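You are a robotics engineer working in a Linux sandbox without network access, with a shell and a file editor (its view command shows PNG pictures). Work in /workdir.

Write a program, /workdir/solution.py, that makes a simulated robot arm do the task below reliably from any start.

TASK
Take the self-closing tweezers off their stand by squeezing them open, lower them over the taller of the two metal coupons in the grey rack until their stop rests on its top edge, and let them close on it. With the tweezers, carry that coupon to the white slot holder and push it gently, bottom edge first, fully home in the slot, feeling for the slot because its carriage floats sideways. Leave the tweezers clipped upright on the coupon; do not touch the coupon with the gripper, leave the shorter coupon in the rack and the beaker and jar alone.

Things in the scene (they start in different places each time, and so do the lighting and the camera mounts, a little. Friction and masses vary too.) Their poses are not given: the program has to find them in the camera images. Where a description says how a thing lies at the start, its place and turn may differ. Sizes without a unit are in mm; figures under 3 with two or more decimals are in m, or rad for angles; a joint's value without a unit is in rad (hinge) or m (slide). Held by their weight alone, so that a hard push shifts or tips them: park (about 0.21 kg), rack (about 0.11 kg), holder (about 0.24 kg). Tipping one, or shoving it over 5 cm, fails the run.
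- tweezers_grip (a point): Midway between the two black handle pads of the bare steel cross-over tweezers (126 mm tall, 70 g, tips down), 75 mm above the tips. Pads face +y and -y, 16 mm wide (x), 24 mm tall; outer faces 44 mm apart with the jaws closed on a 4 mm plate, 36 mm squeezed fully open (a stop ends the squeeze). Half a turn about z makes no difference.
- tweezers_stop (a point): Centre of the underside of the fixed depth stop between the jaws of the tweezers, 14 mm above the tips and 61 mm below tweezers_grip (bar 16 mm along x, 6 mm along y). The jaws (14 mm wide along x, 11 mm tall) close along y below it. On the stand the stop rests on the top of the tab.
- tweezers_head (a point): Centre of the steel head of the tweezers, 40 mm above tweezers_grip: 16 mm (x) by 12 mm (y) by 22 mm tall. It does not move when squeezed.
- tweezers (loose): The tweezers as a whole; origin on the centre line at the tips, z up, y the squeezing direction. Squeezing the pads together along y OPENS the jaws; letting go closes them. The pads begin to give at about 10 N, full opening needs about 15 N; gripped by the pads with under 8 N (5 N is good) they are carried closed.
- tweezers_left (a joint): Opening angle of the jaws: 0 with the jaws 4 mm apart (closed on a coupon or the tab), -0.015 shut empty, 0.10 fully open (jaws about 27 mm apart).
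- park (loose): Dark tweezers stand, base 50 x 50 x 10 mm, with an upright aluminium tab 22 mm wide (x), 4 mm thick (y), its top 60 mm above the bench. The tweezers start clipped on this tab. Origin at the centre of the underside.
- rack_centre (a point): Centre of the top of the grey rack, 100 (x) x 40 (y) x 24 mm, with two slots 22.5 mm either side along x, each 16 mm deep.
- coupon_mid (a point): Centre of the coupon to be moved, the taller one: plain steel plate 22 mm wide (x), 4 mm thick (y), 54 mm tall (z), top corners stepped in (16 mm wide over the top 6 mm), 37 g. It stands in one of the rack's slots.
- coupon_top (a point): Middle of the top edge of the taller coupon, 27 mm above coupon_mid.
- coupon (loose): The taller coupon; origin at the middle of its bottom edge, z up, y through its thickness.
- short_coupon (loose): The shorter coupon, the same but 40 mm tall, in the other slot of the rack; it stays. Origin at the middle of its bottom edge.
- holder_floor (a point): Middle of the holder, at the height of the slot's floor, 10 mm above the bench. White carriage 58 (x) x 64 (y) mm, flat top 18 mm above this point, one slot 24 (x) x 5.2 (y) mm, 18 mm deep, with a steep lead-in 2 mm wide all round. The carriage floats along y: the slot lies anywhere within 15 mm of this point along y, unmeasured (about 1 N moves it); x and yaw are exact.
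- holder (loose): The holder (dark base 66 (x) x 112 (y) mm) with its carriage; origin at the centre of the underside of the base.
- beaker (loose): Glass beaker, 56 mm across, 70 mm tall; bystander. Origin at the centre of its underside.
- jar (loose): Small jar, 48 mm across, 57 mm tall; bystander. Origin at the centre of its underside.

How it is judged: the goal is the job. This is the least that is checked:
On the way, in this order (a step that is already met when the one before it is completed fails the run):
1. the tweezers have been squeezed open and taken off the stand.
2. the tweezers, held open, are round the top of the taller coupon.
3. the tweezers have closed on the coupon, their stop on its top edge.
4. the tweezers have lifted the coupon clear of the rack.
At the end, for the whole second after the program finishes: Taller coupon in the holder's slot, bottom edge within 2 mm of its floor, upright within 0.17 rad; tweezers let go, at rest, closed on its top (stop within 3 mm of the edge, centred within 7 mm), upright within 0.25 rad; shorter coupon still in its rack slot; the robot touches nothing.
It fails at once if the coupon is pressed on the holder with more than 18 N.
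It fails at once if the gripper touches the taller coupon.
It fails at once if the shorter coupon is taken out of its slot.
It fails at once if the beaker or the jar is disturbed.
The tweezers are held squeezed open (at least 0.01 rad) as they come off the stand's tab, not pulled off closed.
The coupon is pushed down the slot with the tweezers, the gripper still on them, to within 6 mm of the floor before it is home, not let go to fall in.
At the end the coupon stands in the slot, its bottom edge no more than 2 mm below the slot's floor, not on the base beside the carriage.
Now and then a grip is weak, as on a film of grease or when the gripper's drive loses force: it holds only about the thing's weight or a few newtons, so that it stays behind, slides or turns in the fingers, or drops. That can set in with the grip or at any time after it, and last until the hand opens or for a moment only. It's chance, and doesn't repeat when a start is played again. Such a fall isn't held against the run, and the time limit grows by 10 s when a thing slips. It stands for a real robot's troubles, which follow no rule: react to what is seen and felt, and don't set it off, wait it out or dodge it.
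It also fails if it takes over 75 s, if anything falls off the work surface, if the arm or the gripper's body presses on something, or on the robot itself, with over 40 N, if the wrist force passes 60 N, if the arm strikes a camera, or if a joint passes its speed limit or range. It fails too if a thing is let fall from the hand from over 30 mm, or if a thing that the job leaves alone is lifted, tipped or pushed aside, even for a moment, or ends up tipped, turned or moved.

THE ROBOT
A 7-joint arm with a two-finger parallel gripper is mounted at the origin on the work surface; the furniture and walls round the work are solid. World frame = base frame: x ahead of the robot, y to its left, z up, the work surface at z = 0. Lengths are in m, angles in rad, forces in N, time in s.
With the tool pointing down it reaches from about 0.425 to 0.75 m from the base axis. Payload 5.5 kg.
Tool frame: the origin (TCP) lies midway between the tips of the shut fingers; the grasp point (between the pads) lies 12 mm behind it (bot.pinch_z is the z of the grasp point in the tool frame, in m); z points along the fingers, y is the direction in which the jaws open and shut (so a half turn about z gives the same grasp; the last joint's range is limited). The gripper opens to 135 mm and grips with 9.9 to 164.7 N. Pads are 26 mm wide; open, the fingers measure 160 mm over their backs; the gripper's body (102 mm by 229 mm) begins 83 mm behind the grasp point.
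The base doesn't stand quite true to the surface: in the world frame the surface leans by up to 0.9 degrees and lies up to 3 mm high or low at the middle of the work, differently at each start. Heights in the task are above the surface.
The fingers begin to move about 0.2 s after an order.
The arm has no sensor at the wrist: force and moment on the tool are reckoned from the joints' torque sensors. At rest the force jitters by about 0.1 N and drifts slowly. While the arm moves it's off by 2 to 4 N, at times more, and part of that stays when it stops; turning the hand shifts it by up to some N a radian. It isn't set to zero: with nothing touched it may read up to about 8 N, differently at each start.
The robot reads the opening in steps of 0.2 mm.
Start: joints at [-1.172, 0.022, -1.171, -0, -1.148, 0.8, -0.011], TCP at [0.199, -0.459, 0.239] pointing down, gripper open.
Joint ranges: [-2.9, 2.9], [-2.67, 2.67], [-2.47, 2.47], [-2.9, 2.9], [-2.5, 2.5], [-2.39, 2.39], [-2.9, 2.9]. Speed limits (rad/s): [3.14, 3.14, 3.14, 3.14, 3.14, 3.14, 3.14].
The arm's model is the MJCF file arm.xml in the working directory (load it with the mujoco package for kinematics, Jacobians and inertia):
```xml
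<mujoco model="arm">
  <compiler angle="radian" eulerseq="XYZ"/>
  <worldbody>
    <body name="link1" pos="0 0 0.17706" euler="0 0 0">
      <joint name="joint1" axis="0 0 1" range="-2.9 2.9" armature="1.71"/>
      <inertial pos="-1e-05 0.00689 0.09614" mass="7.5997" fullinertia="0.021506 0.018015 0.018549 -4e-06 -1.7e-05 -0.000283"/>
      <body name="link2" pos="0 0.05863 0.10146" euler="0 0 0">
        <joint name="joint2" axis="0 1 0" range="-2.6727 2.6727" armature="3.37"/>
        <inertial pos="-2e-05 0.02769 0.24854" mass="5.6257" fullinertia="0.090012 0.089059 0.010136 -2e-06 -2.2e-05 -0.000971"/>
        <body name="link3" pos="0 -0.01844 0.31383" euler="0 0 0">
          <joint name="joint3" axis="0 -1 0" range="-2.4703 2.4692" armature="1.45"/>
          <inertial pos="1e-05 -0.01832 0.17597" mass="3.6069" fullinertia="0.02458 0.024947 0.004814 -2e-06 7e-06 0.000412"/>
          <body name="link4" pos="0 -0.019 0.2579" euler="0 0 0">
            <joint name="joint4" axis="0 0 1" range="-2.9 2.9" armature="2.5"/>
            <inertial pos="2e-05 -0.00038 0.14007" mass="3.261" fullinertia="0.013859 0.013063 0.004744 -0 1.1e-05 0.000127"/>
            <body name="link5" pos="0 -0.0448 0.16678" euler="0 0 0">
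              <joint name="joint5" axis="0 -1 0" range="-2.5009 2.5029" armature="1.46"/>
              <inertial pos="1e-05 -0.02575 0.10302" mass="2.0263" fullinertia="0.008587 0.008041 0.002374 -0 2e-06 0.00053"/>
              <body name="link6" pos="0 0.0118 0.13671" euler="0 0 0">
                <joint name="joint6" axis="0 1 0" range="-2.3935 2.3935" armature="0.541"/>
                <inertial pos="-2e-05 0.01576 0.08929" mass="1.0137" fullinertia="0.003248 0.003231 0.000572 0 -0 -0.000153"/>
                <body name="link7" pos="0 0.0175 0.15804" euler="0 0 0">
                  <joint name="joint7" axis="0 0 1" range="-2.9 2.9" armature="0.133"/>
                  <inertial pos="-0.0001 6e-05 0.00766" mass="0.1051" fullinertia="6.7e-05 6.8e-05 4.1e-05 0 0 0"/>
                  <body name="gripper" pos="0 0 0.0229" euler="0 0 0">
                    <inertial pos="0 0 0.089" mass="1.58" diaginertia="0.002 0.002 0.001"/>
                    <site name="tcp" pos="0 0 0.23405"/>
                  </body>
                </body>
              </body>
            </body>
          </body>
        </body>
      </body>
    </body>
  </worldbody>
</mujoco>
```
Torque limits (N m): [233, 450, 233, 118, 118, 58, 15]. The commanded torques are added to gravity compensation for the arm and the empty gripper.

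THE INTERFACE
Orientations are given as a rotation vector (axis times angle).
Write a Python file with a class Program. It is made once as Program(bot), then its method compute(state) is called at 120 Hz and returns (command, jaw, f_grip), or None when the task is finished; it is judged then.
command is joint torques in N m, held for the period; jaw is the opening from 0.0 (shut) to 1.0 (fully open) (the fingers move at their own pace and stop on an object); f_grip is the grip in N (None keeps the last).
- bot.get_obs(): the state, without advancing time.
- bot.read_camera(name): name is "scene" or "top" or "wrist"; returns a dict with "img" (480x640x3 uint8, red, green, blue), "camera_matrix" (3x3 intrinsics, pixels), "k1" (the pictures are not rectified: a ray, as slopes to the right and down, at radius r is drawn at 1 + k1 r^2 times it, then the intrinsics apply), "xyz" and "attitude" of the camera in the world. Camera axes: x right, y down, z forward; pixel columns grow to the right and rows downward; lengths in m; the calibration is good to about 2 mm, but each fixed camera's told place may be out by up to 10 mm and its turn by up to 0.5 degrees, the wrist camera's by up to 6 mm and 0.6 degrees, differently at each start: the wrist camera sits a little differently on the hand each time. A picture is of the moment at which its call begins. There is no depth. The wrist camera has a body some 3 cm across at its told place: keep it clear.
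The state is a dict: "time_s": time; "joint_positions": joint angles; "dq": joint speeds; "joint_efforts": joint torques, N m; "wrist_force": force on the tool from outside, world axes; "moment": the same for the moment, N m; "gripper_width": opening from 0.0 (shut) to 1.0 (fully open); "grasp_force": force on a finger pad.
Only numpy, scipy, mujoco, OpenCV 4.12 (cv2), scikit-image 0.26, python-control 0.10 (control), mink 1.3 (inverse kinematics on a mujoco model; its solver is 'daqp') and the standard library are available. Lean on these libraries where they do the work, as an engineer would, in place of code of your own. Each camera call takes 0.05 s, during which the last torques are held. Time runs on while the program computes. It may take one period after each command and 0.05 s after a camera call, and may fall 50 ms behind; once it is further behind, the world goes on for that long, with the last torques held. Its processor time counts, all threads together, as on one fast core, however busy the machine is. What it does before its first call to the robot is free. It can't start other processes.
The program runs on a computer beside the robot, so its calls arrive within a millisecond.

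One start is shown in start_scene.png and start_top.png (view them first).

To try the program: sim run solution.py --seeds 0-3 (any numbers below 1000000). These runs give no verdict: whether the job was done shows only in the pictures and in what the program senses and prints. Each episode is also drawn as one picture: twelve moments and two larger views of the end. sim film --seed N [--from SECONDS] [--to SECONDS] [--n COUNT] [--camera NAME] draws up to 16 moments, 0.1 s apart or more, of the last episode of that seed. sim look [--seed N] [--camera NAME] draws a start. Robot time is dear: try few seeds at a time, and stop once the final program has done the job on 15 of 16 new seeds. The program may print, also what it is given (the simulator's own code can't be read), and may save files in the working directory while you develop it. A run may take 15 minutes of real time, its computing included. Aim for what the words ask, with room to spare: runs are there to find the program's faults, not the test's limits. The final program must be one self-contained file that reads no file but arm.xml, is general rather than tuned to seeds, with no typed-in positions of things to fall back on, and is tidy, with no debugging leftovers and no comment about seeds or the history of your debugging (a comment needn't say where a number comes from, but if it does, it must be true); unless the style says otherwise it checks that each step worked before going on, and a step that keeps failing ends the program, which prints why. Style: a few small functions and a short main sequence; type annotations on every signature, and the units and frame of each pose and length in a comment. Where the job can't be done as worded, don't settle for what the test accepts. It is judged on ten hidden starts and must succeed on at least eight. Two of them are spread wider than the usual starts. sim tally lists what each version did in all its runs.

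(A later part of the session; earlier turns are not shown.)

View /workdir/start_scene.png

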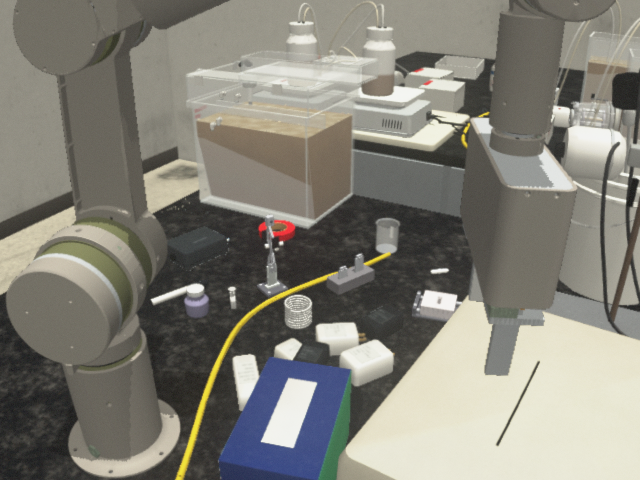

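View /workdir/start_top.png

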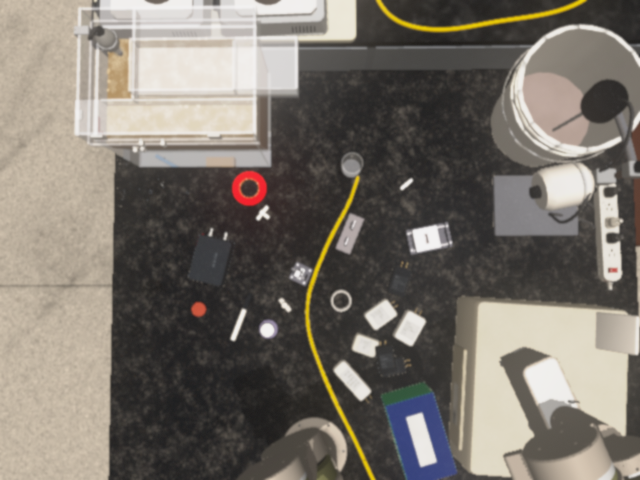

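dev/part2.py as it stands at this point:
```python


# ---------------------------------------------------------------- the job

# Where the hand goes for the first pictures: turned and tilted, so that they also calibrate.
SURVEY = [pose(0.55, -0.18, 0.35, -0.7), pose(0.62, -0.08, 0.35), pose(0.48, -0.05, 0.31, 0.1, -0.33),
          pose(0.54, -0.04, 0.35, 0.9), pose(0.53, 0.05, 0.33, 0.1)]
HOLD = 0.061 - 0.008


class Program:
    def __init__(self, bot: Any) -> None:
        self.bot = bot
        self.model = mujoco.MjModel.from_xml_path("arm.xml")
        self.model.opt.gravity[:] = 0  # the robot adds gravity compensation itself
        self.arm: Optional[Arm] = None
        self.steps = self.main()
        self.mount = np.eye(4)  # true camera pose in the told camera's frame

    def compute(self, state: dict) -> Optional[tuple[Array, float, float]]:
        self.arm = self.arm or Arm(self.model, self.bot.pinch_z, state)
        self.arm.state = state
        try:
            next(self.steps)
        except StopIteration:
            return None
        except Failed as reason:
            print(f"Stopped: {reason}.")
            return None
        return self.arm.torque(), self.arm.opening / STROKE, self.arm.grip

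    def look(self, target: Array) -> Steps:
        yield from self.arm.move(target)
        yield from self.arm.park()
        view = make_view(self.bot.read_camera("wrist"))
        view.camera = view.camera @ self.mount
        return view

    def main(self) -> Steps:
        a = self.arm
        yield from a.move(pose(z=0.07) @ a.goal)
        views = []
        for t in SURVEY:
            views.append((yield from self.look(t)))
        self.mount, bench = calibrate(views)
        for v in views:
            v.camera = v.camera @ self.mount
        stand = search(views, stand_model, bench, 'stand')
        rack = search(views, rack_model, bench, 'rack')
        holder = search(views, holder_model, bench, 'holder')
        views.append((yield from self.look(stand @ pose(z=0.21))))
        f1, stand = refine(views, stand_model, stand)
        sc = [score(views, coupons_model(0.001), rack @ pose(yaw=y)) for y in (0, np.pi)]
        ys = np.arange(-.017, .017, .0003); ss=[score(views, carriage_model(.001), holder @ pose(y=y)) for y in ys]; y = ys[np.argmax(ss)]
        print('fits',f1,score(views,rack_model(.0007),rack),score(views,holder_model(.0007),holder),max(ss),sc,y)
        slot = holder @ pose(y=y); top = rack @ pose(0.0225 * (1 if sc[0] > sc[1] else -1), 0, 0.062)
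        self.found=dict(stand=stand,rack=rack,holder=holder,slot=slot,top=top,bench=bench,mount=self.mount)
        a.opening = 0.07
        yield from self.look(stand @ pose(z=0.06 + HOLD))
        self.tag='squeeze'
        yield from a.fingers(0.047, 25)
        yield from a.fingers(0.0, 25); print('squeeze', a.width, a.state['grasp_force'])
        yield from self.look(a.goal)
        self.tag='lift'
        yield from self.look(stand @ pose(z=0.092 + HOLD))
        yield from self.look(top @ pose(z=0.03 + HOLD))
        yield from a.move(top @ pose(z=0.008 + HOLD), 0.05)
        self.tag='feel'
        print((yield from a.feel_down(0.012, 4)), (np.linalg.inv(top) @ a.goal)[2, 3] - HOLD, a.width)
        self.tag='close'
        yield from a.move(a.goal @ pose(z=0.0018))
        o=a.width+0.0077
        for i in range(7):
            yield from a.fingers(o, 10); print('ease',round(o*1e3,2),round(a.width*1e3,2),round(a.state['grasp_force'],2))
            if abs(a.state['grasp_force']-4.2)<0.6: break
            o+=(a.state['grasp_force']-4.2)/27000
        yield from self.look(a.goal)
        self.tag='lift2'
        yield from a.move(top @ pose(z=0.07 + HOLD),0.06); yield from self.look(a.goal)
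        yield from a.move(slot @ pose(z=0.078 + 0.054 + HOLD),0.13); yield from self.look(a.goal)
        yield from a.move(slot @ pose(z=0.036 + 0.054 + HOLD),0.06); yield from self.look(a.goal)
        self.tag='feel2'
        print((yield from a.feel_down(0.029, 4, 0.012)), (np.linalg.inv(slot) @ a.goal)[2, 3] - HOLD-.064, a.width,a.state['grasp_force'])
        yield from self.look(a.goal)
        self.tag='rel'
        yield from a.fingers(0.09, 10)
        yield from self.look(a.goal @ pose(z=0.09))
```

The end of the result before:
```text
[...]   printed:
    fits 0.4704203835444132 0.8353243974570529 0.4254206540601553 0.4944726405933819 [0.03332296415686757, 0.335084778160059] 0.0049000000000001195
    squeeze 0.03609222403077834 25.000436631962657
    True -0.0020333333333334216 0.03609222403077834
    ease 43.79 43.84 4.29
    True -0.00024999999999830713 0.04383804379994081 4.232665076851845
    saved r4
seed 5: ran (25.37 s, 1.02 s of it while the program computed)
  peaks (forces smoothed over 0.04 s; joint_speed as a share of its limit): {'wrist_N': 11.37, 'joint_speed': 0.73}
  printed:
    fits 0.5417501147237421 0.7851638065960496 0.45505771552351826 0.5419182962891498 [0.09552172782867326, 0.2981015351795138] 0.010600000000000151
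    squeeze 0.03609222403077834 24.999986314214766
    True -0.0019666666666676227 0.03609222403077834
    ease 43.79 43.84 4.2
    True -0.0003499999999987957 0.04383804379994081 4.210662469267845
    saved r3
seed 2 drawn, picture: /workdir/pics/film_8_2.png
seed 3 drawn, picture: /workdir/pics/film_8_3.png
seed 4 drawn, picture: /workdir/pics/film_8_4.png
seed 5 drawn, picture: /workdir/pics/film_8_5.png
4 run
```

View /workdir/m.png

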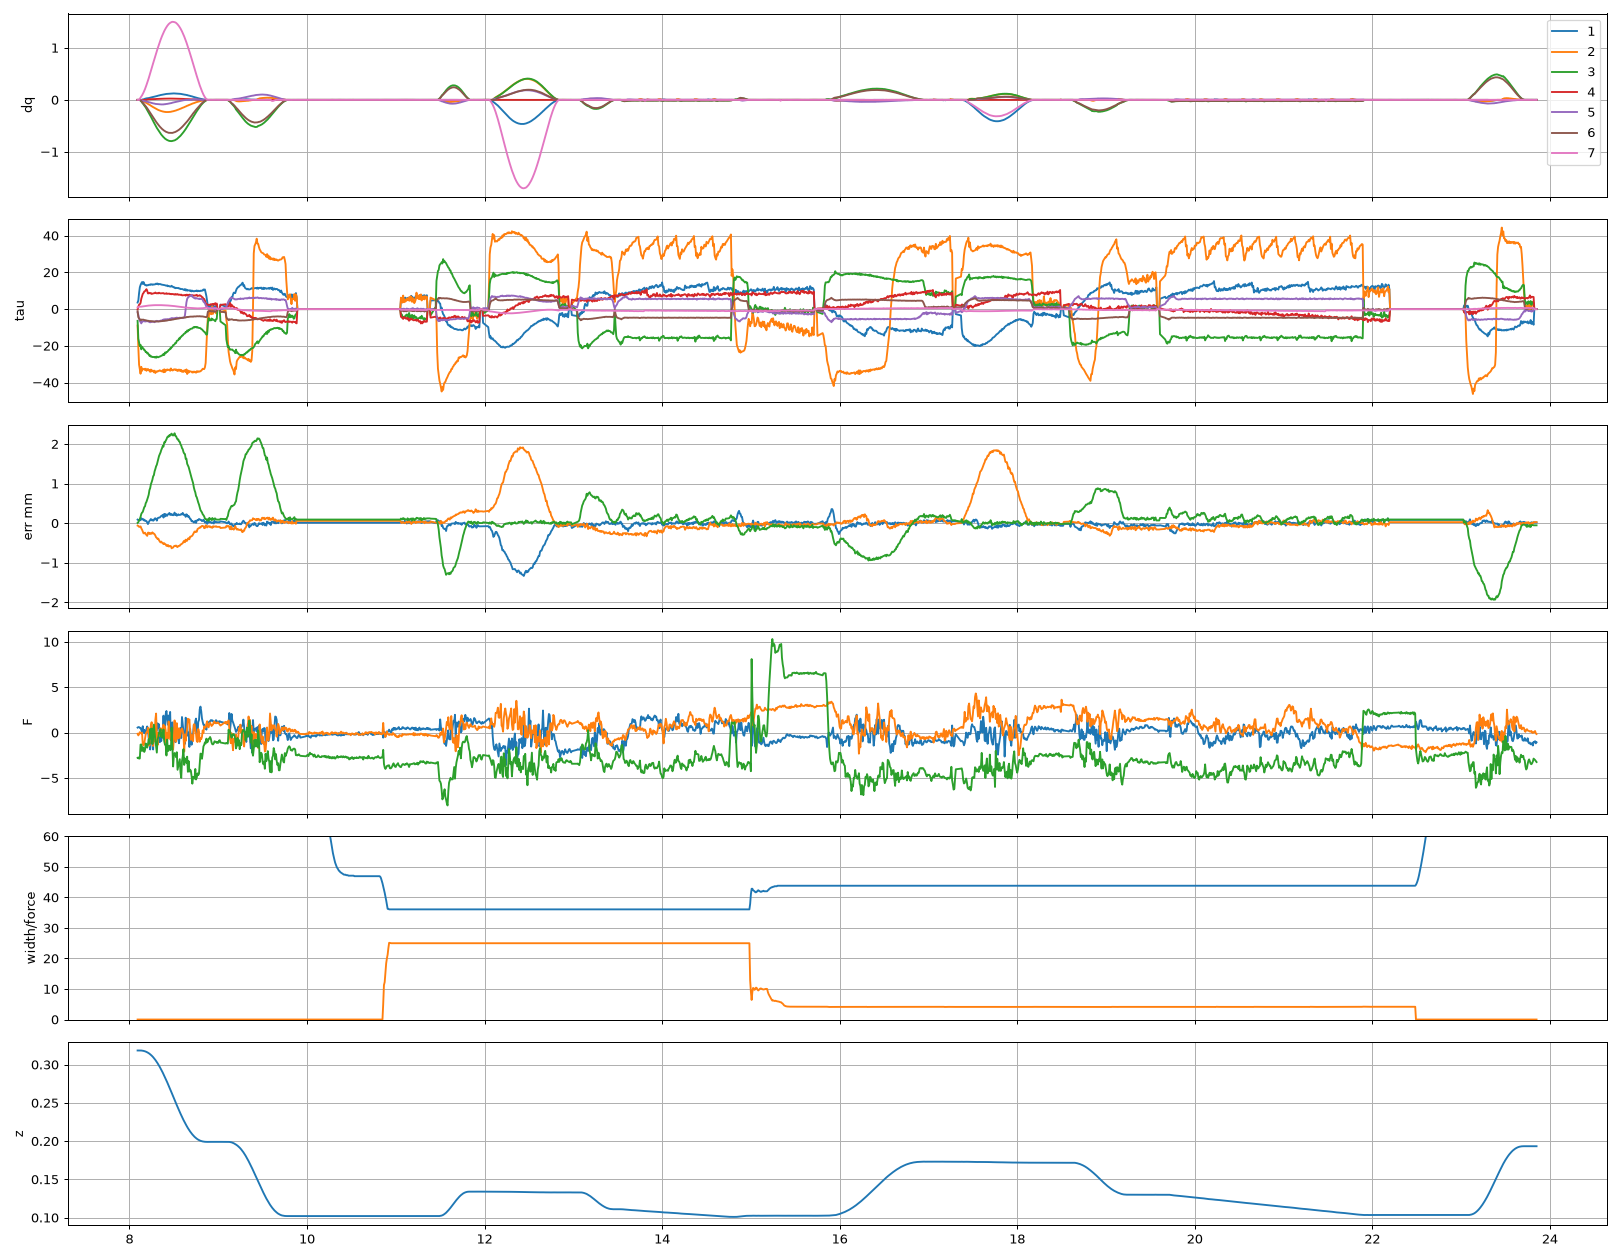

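```bash
cd /workdir; sed -i "s/a.move(a.goal @ pose(z=0.0018))/a.move(a.goal @ pose(z=0.0023))/; s/yield from a.fingers(o, 10); print/yield from a.fingers(o, 25); print/" dev/part2.py; cat dev/part1.py dev/part2.py dev/logger.py > dev/v1.py; sim run dev/v1.py --seeds 6-13 | grep -v drawn
```

View /workdir/pics/film_8_3.png

```text
seed 6: ran (26.35 s, 1.2 s of it while the program computed)
  peaks (forces smoothed over 0.04 s; joint_speed as a share of its limit): {'wrist_N': 4.19, 'joint_speed': 0.73}
  printed:
    fits 0.482838972103469 0.8279830380125504 0.45655648844201824 0.6551067970647885 [-0.08424117171055334, 0.26820328133041926] -0.009199999999999958
    squeeze 0.03609222403077834 24.999981033615768
    True -0.002033333333332797 0.03609222403077834
    ease 43.79 43.84 4.28
    True 4.999999999968918e-05 0.04383804379994081 4.338775500655174
    saved r8
seed 7: ran (25.93 s, 1.4 s of it while the program computed)
  peaks (forces smoothed over 0.04 s; joint_speed as a share of its limit): {'wrist_N': 4.33, 'joint_speed': 0.73}
  printed:
    fits 0.46895843858346875 0.7859806669071747 0.4598921669710513 0.5246112240803916 [-0.08735774188386472, 0.2140053554293152] 0.0034000000000001113
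    squeeze 0.03609222403077834 24.999889503233135
    True -0.0020999999999993385 0.03609222403077834
    ease 43.79 43.84 4.21
    True 4.999999999913407e-05 0.04383804379994081 4.236748293042183
    saved r7
seed 8: ran (26.04 s, 1.18 s of it while the program computed)
  peaks (forces smoothed over 0.04 s; joint_speed as a share of its limit): {'wrist_N': 8.04, 'joint_speed': 0.73}
  printed:
    fits 0.48455116040611307 0.8493509732959156 0.5638691456371423 0.6657975373509232 [-0.1380232792273613, 0.1417217839183121] -0.0037999999999999284
    squeeze 0.03609222403077834 25.000246125273407
    True -0.0021666666666671566 0.03609222403077834
    ease 43.79 43.84 4.2
    True 4.9999999998606715e-05 0.04383804379994081 4.26876962184906
    saved r6
seed 9: ran (25.23 s, 1.02 s of it while the program computed)
  peaks (forces smoothed over 0.04 s; joint_speed as a share of its limit): {'wrist_N': 4.5, 'joint_speed': 0.73}
  printed:
    fits 0.4261221895054498 0.7437808196922431 0.3297871833764578 0.3876240020842381 [0.16848870946795486, 0.010042634722113933] 0.013600000000000168
    squeeze 0.03609222403077834 24.999941177666187
    True -0.002033333333333616 0.03609222403077834
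    ease 43.79 43.84 4.2
    True -4.9999999998912026e-05 0.04383804379994081 4.254768043756485
    saved r5
seed 10: ran (25.61 s, 0.97 s of it while the program computed)
  peaks (forces smoothed over 0.04 s; joint_speed as a share of its limit): {'wrist_N': 6.53, 'joint_speed': 0.73}
  printed:
    fits 0.43110614670942804 0.7341506077937723 0.36033884908158925 0.3960225372994067 [0.18255553254848345, 0.0894368555031792] -0.00589999999999994
    squeeze 0.03609222403077834 25.000344801228493
    True -0.0021000000000009275 0.03609222403077834
    ease 43.79 43.84 4.12
    True 0.00015000000000120473 0.04383804379994081 4.2426276952028275
    saved r9
seed 11: ran (26.07 s, 1.23 s of it while the program computed)
  peaks (forces smoothed over 0.04 s; joint_speed as a share of its limit): {'wrist_N': 4.03, 'joint_speed': 0.73}
  printed:
    fits 0.44510299533374553 0.7953299816821446 0.41266211016312404 0.3996053330599265 [0.1599798030459478, -0.0314955438938421] 0.001900000000000103
    squeeze 0.03609222403077834 25.000260584056377
    True -0.002033333333333741 0.03609222403077834
    ease 43.79 43.84 4.36
    True 4.999999999852345e-05 0.04383804379994081 4.409122914075851
    saved r10
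seed 12: ran (26.51 s, 1.69 s of it while the program computed)
  peaks (forces smoothed over 0.04 s; joint_speed as a share of its limit): {'wrist_N': 6.5, 'joint_speed': 0.73}
  printed:
    fits 0.4711727779098401 0.7047527812527458 0.4126503728535338 0.4389486529241734 [0.2787324664074379, -0.06806693970779455] 0.011500000000000156
    squeeze 0.03609222403077834 25.000381898134947
    True -0.0019000000000001238 0.03609222403077834
    ease 43.79 43.84 4.18
    True 0.00014999999999862346 0.04383804379994081 4.3027230352163315
    saved r11
seed 13: ran (26.03 s, 0.89 s of it while the program computed)
  peaks (forces smoothed over 0.04 s; joint_speed as a share of its limit): {'wrist_N': 5.33, 'joint_speed': 0.73}
  printed:
    fits 0.4066136474413169 0.6713824065812233 0.3399915192982567 0.33418876427818245 [0.285341177477398, -0.05602368762679212] 0.013600000000000168
    squeeze 0.03609222403077834 24.999963431619108
    True -0.0020333333333339212 0.03609222403077834
    ease 43.79 43.84 4.52
    True -5.000000000152105e-05 0.04383804379994081 4.528383761644363
    saved r12
8 run
```

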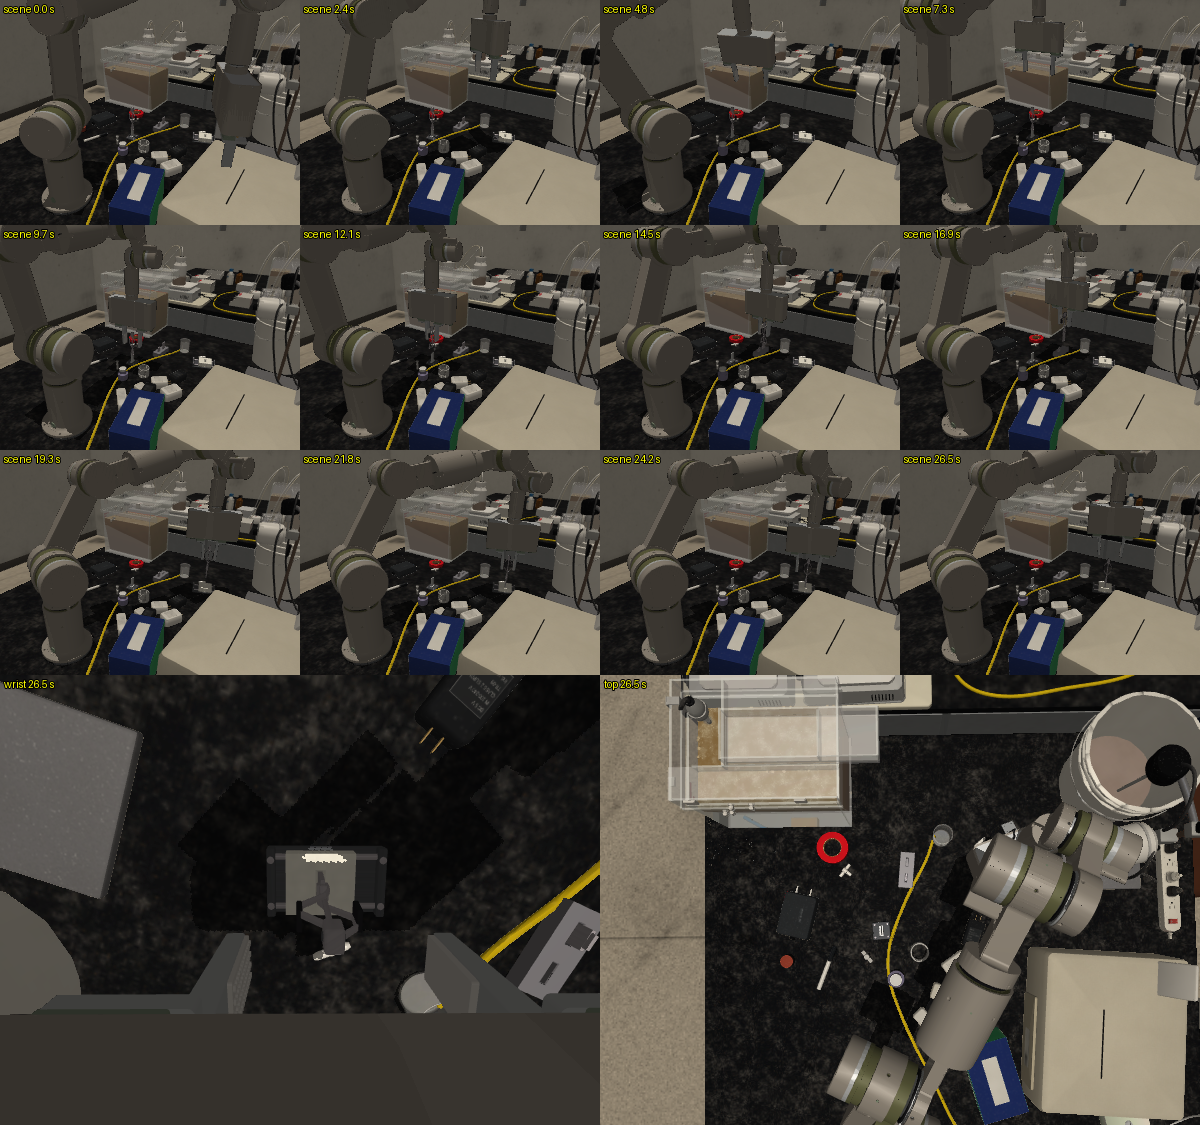

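```bash
cd /workdir; python - <<'E'
import pickle,numpy as np,cv2
np.set_printoptions(precision=3,suppress=True,linewidth=160)
rows=[];ends=[]
for n in range(1,13):
    D=pickle.load(open(f'data/r{n}.pkl','rb'));L=D['log'];F=D['found']['found']
    r=lambda tags:(lambda f:(round(min(f),2),round(max(f),2)))([float(l['grasp_force']) for l in L if l['tag'] in tags])
    print(n,r(('lift','feel')),r(('lift2','feel2')),*[np.r_[F[k][:2,3],np.arctan2(F[k][1,0],F[k][0,0])] for k in('stand','rack','holder')],F['mount'][:3,3]*1e3)
    ends.append(D['pics'][-1]['img'][140:340,250:450])
    if n in(2,4,6,9,12): rows.append(np.hstack([cv2.resize(D['pics'][i]['img'][225:395,290:440],None,fx=1.8,fy=1.8,interpolation=cv2.INTER_CUBIC) for i in (7,8,9,10,11,12,14)]))
cv2.imwrite('m.png',np.vstack(rows)[...,::-1])
cv2.imwrite('m2.png',cv2.resize(np.vstack([np.hstack(ends[:6]),np.hstack(ends[6:])]),None,fx=1.5,fy=1.5)[...,::-1])
E
```

View /workdir/m.png

View /workdir/m2.png

```text
1 (24.99, 25.0) (4.11, 4.21) [ 0.517  0.084 -0.484] [ 0.561 -0.024  0.05 ] [ 0.584 -0.143  0.008] [-0.717 -3.461 -1.743]
2 (25.0, 25.0) (3.94, 4.27) [0.452 0.034 0.059] [ 0.622 -0.04  -0.089] [ 0.632 -0.282  0.335] [-0.94   0.428  2.654]
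3 (25.0, 25.01) (4.11, 4.21) [ 0.548  0.061 -0.244] [ 0.657 -0.09   0.124] [ 0.579 -0.228 -0.16 ] [-1.773  5.194 -1.142]
4 (24.97, 25.02) (4.07, 4.24) [ 0.492  0.058 -0.781] [0.695 0.018 0.32 ] [ 0.607 -0.267  0.31 ] [-0.034  3.339 -4.065]
5 (24.98, 25.01) (4.12, 4.25) [0.464 0.043 0.351] [ 0.539 -0.137 -0.013] [ 0.654 -0.119  0.2  ] [-2.266 -0.906  1.94 ]
6 (24.98, 25.0) (4.16, 4.28) [0.464 0.113 0.147] [ 0.596  0.011 -0.205] [ 0.574 -0.174 -0.247] [ 2.28  -0.923  0.982]
7 (24.99, 25.0) (4.13, 4.24) [ 0.473  0.119 -0.623] [ 0.565 -0.018 -0.158] [ 0.583 -0.164 -0.237] [2.201 0.679 1.257]
8 (24.98, 25.0) (4.23, 4.35) [ 0.515  0.056 -0.303] [ 0.698 -0.029 -0.358] [ 0.578 -0.224 -0.265] [-2.151 -0.492  4.227]
9 (24.99, 25.0) (4.02, 4.31) [0.498 0.153 0.   ] [ 0.555 -0.103  0.258] [ 0.606 -0.21   0.246] [ 3.121 -1.993 -3.573]
10 (25.0, 25.01) (4.32, 4.41) [ 0.518  0.147 -0.348] [ 0.505  0.067 -0.108] [ 0.633 -0.129 -0.207] [-0.65  -3.32  -3.032]
11 (24.99, 25.0) (4.06, 4.4) [ 0.455  0.114 -0.075] [ 0.651 -0.094 -0.393] [ 0.598 -0.212  0.309] [-0.515  1.74   4.305]
12 (24.99, 25.0) (4.35, 4.54) [ 0.533  0.144 -0.674] [ 0.637 -0.02  -0.171] [ 0.567 -0.224  0.192] [-2.619 -1.219  2.959]
```

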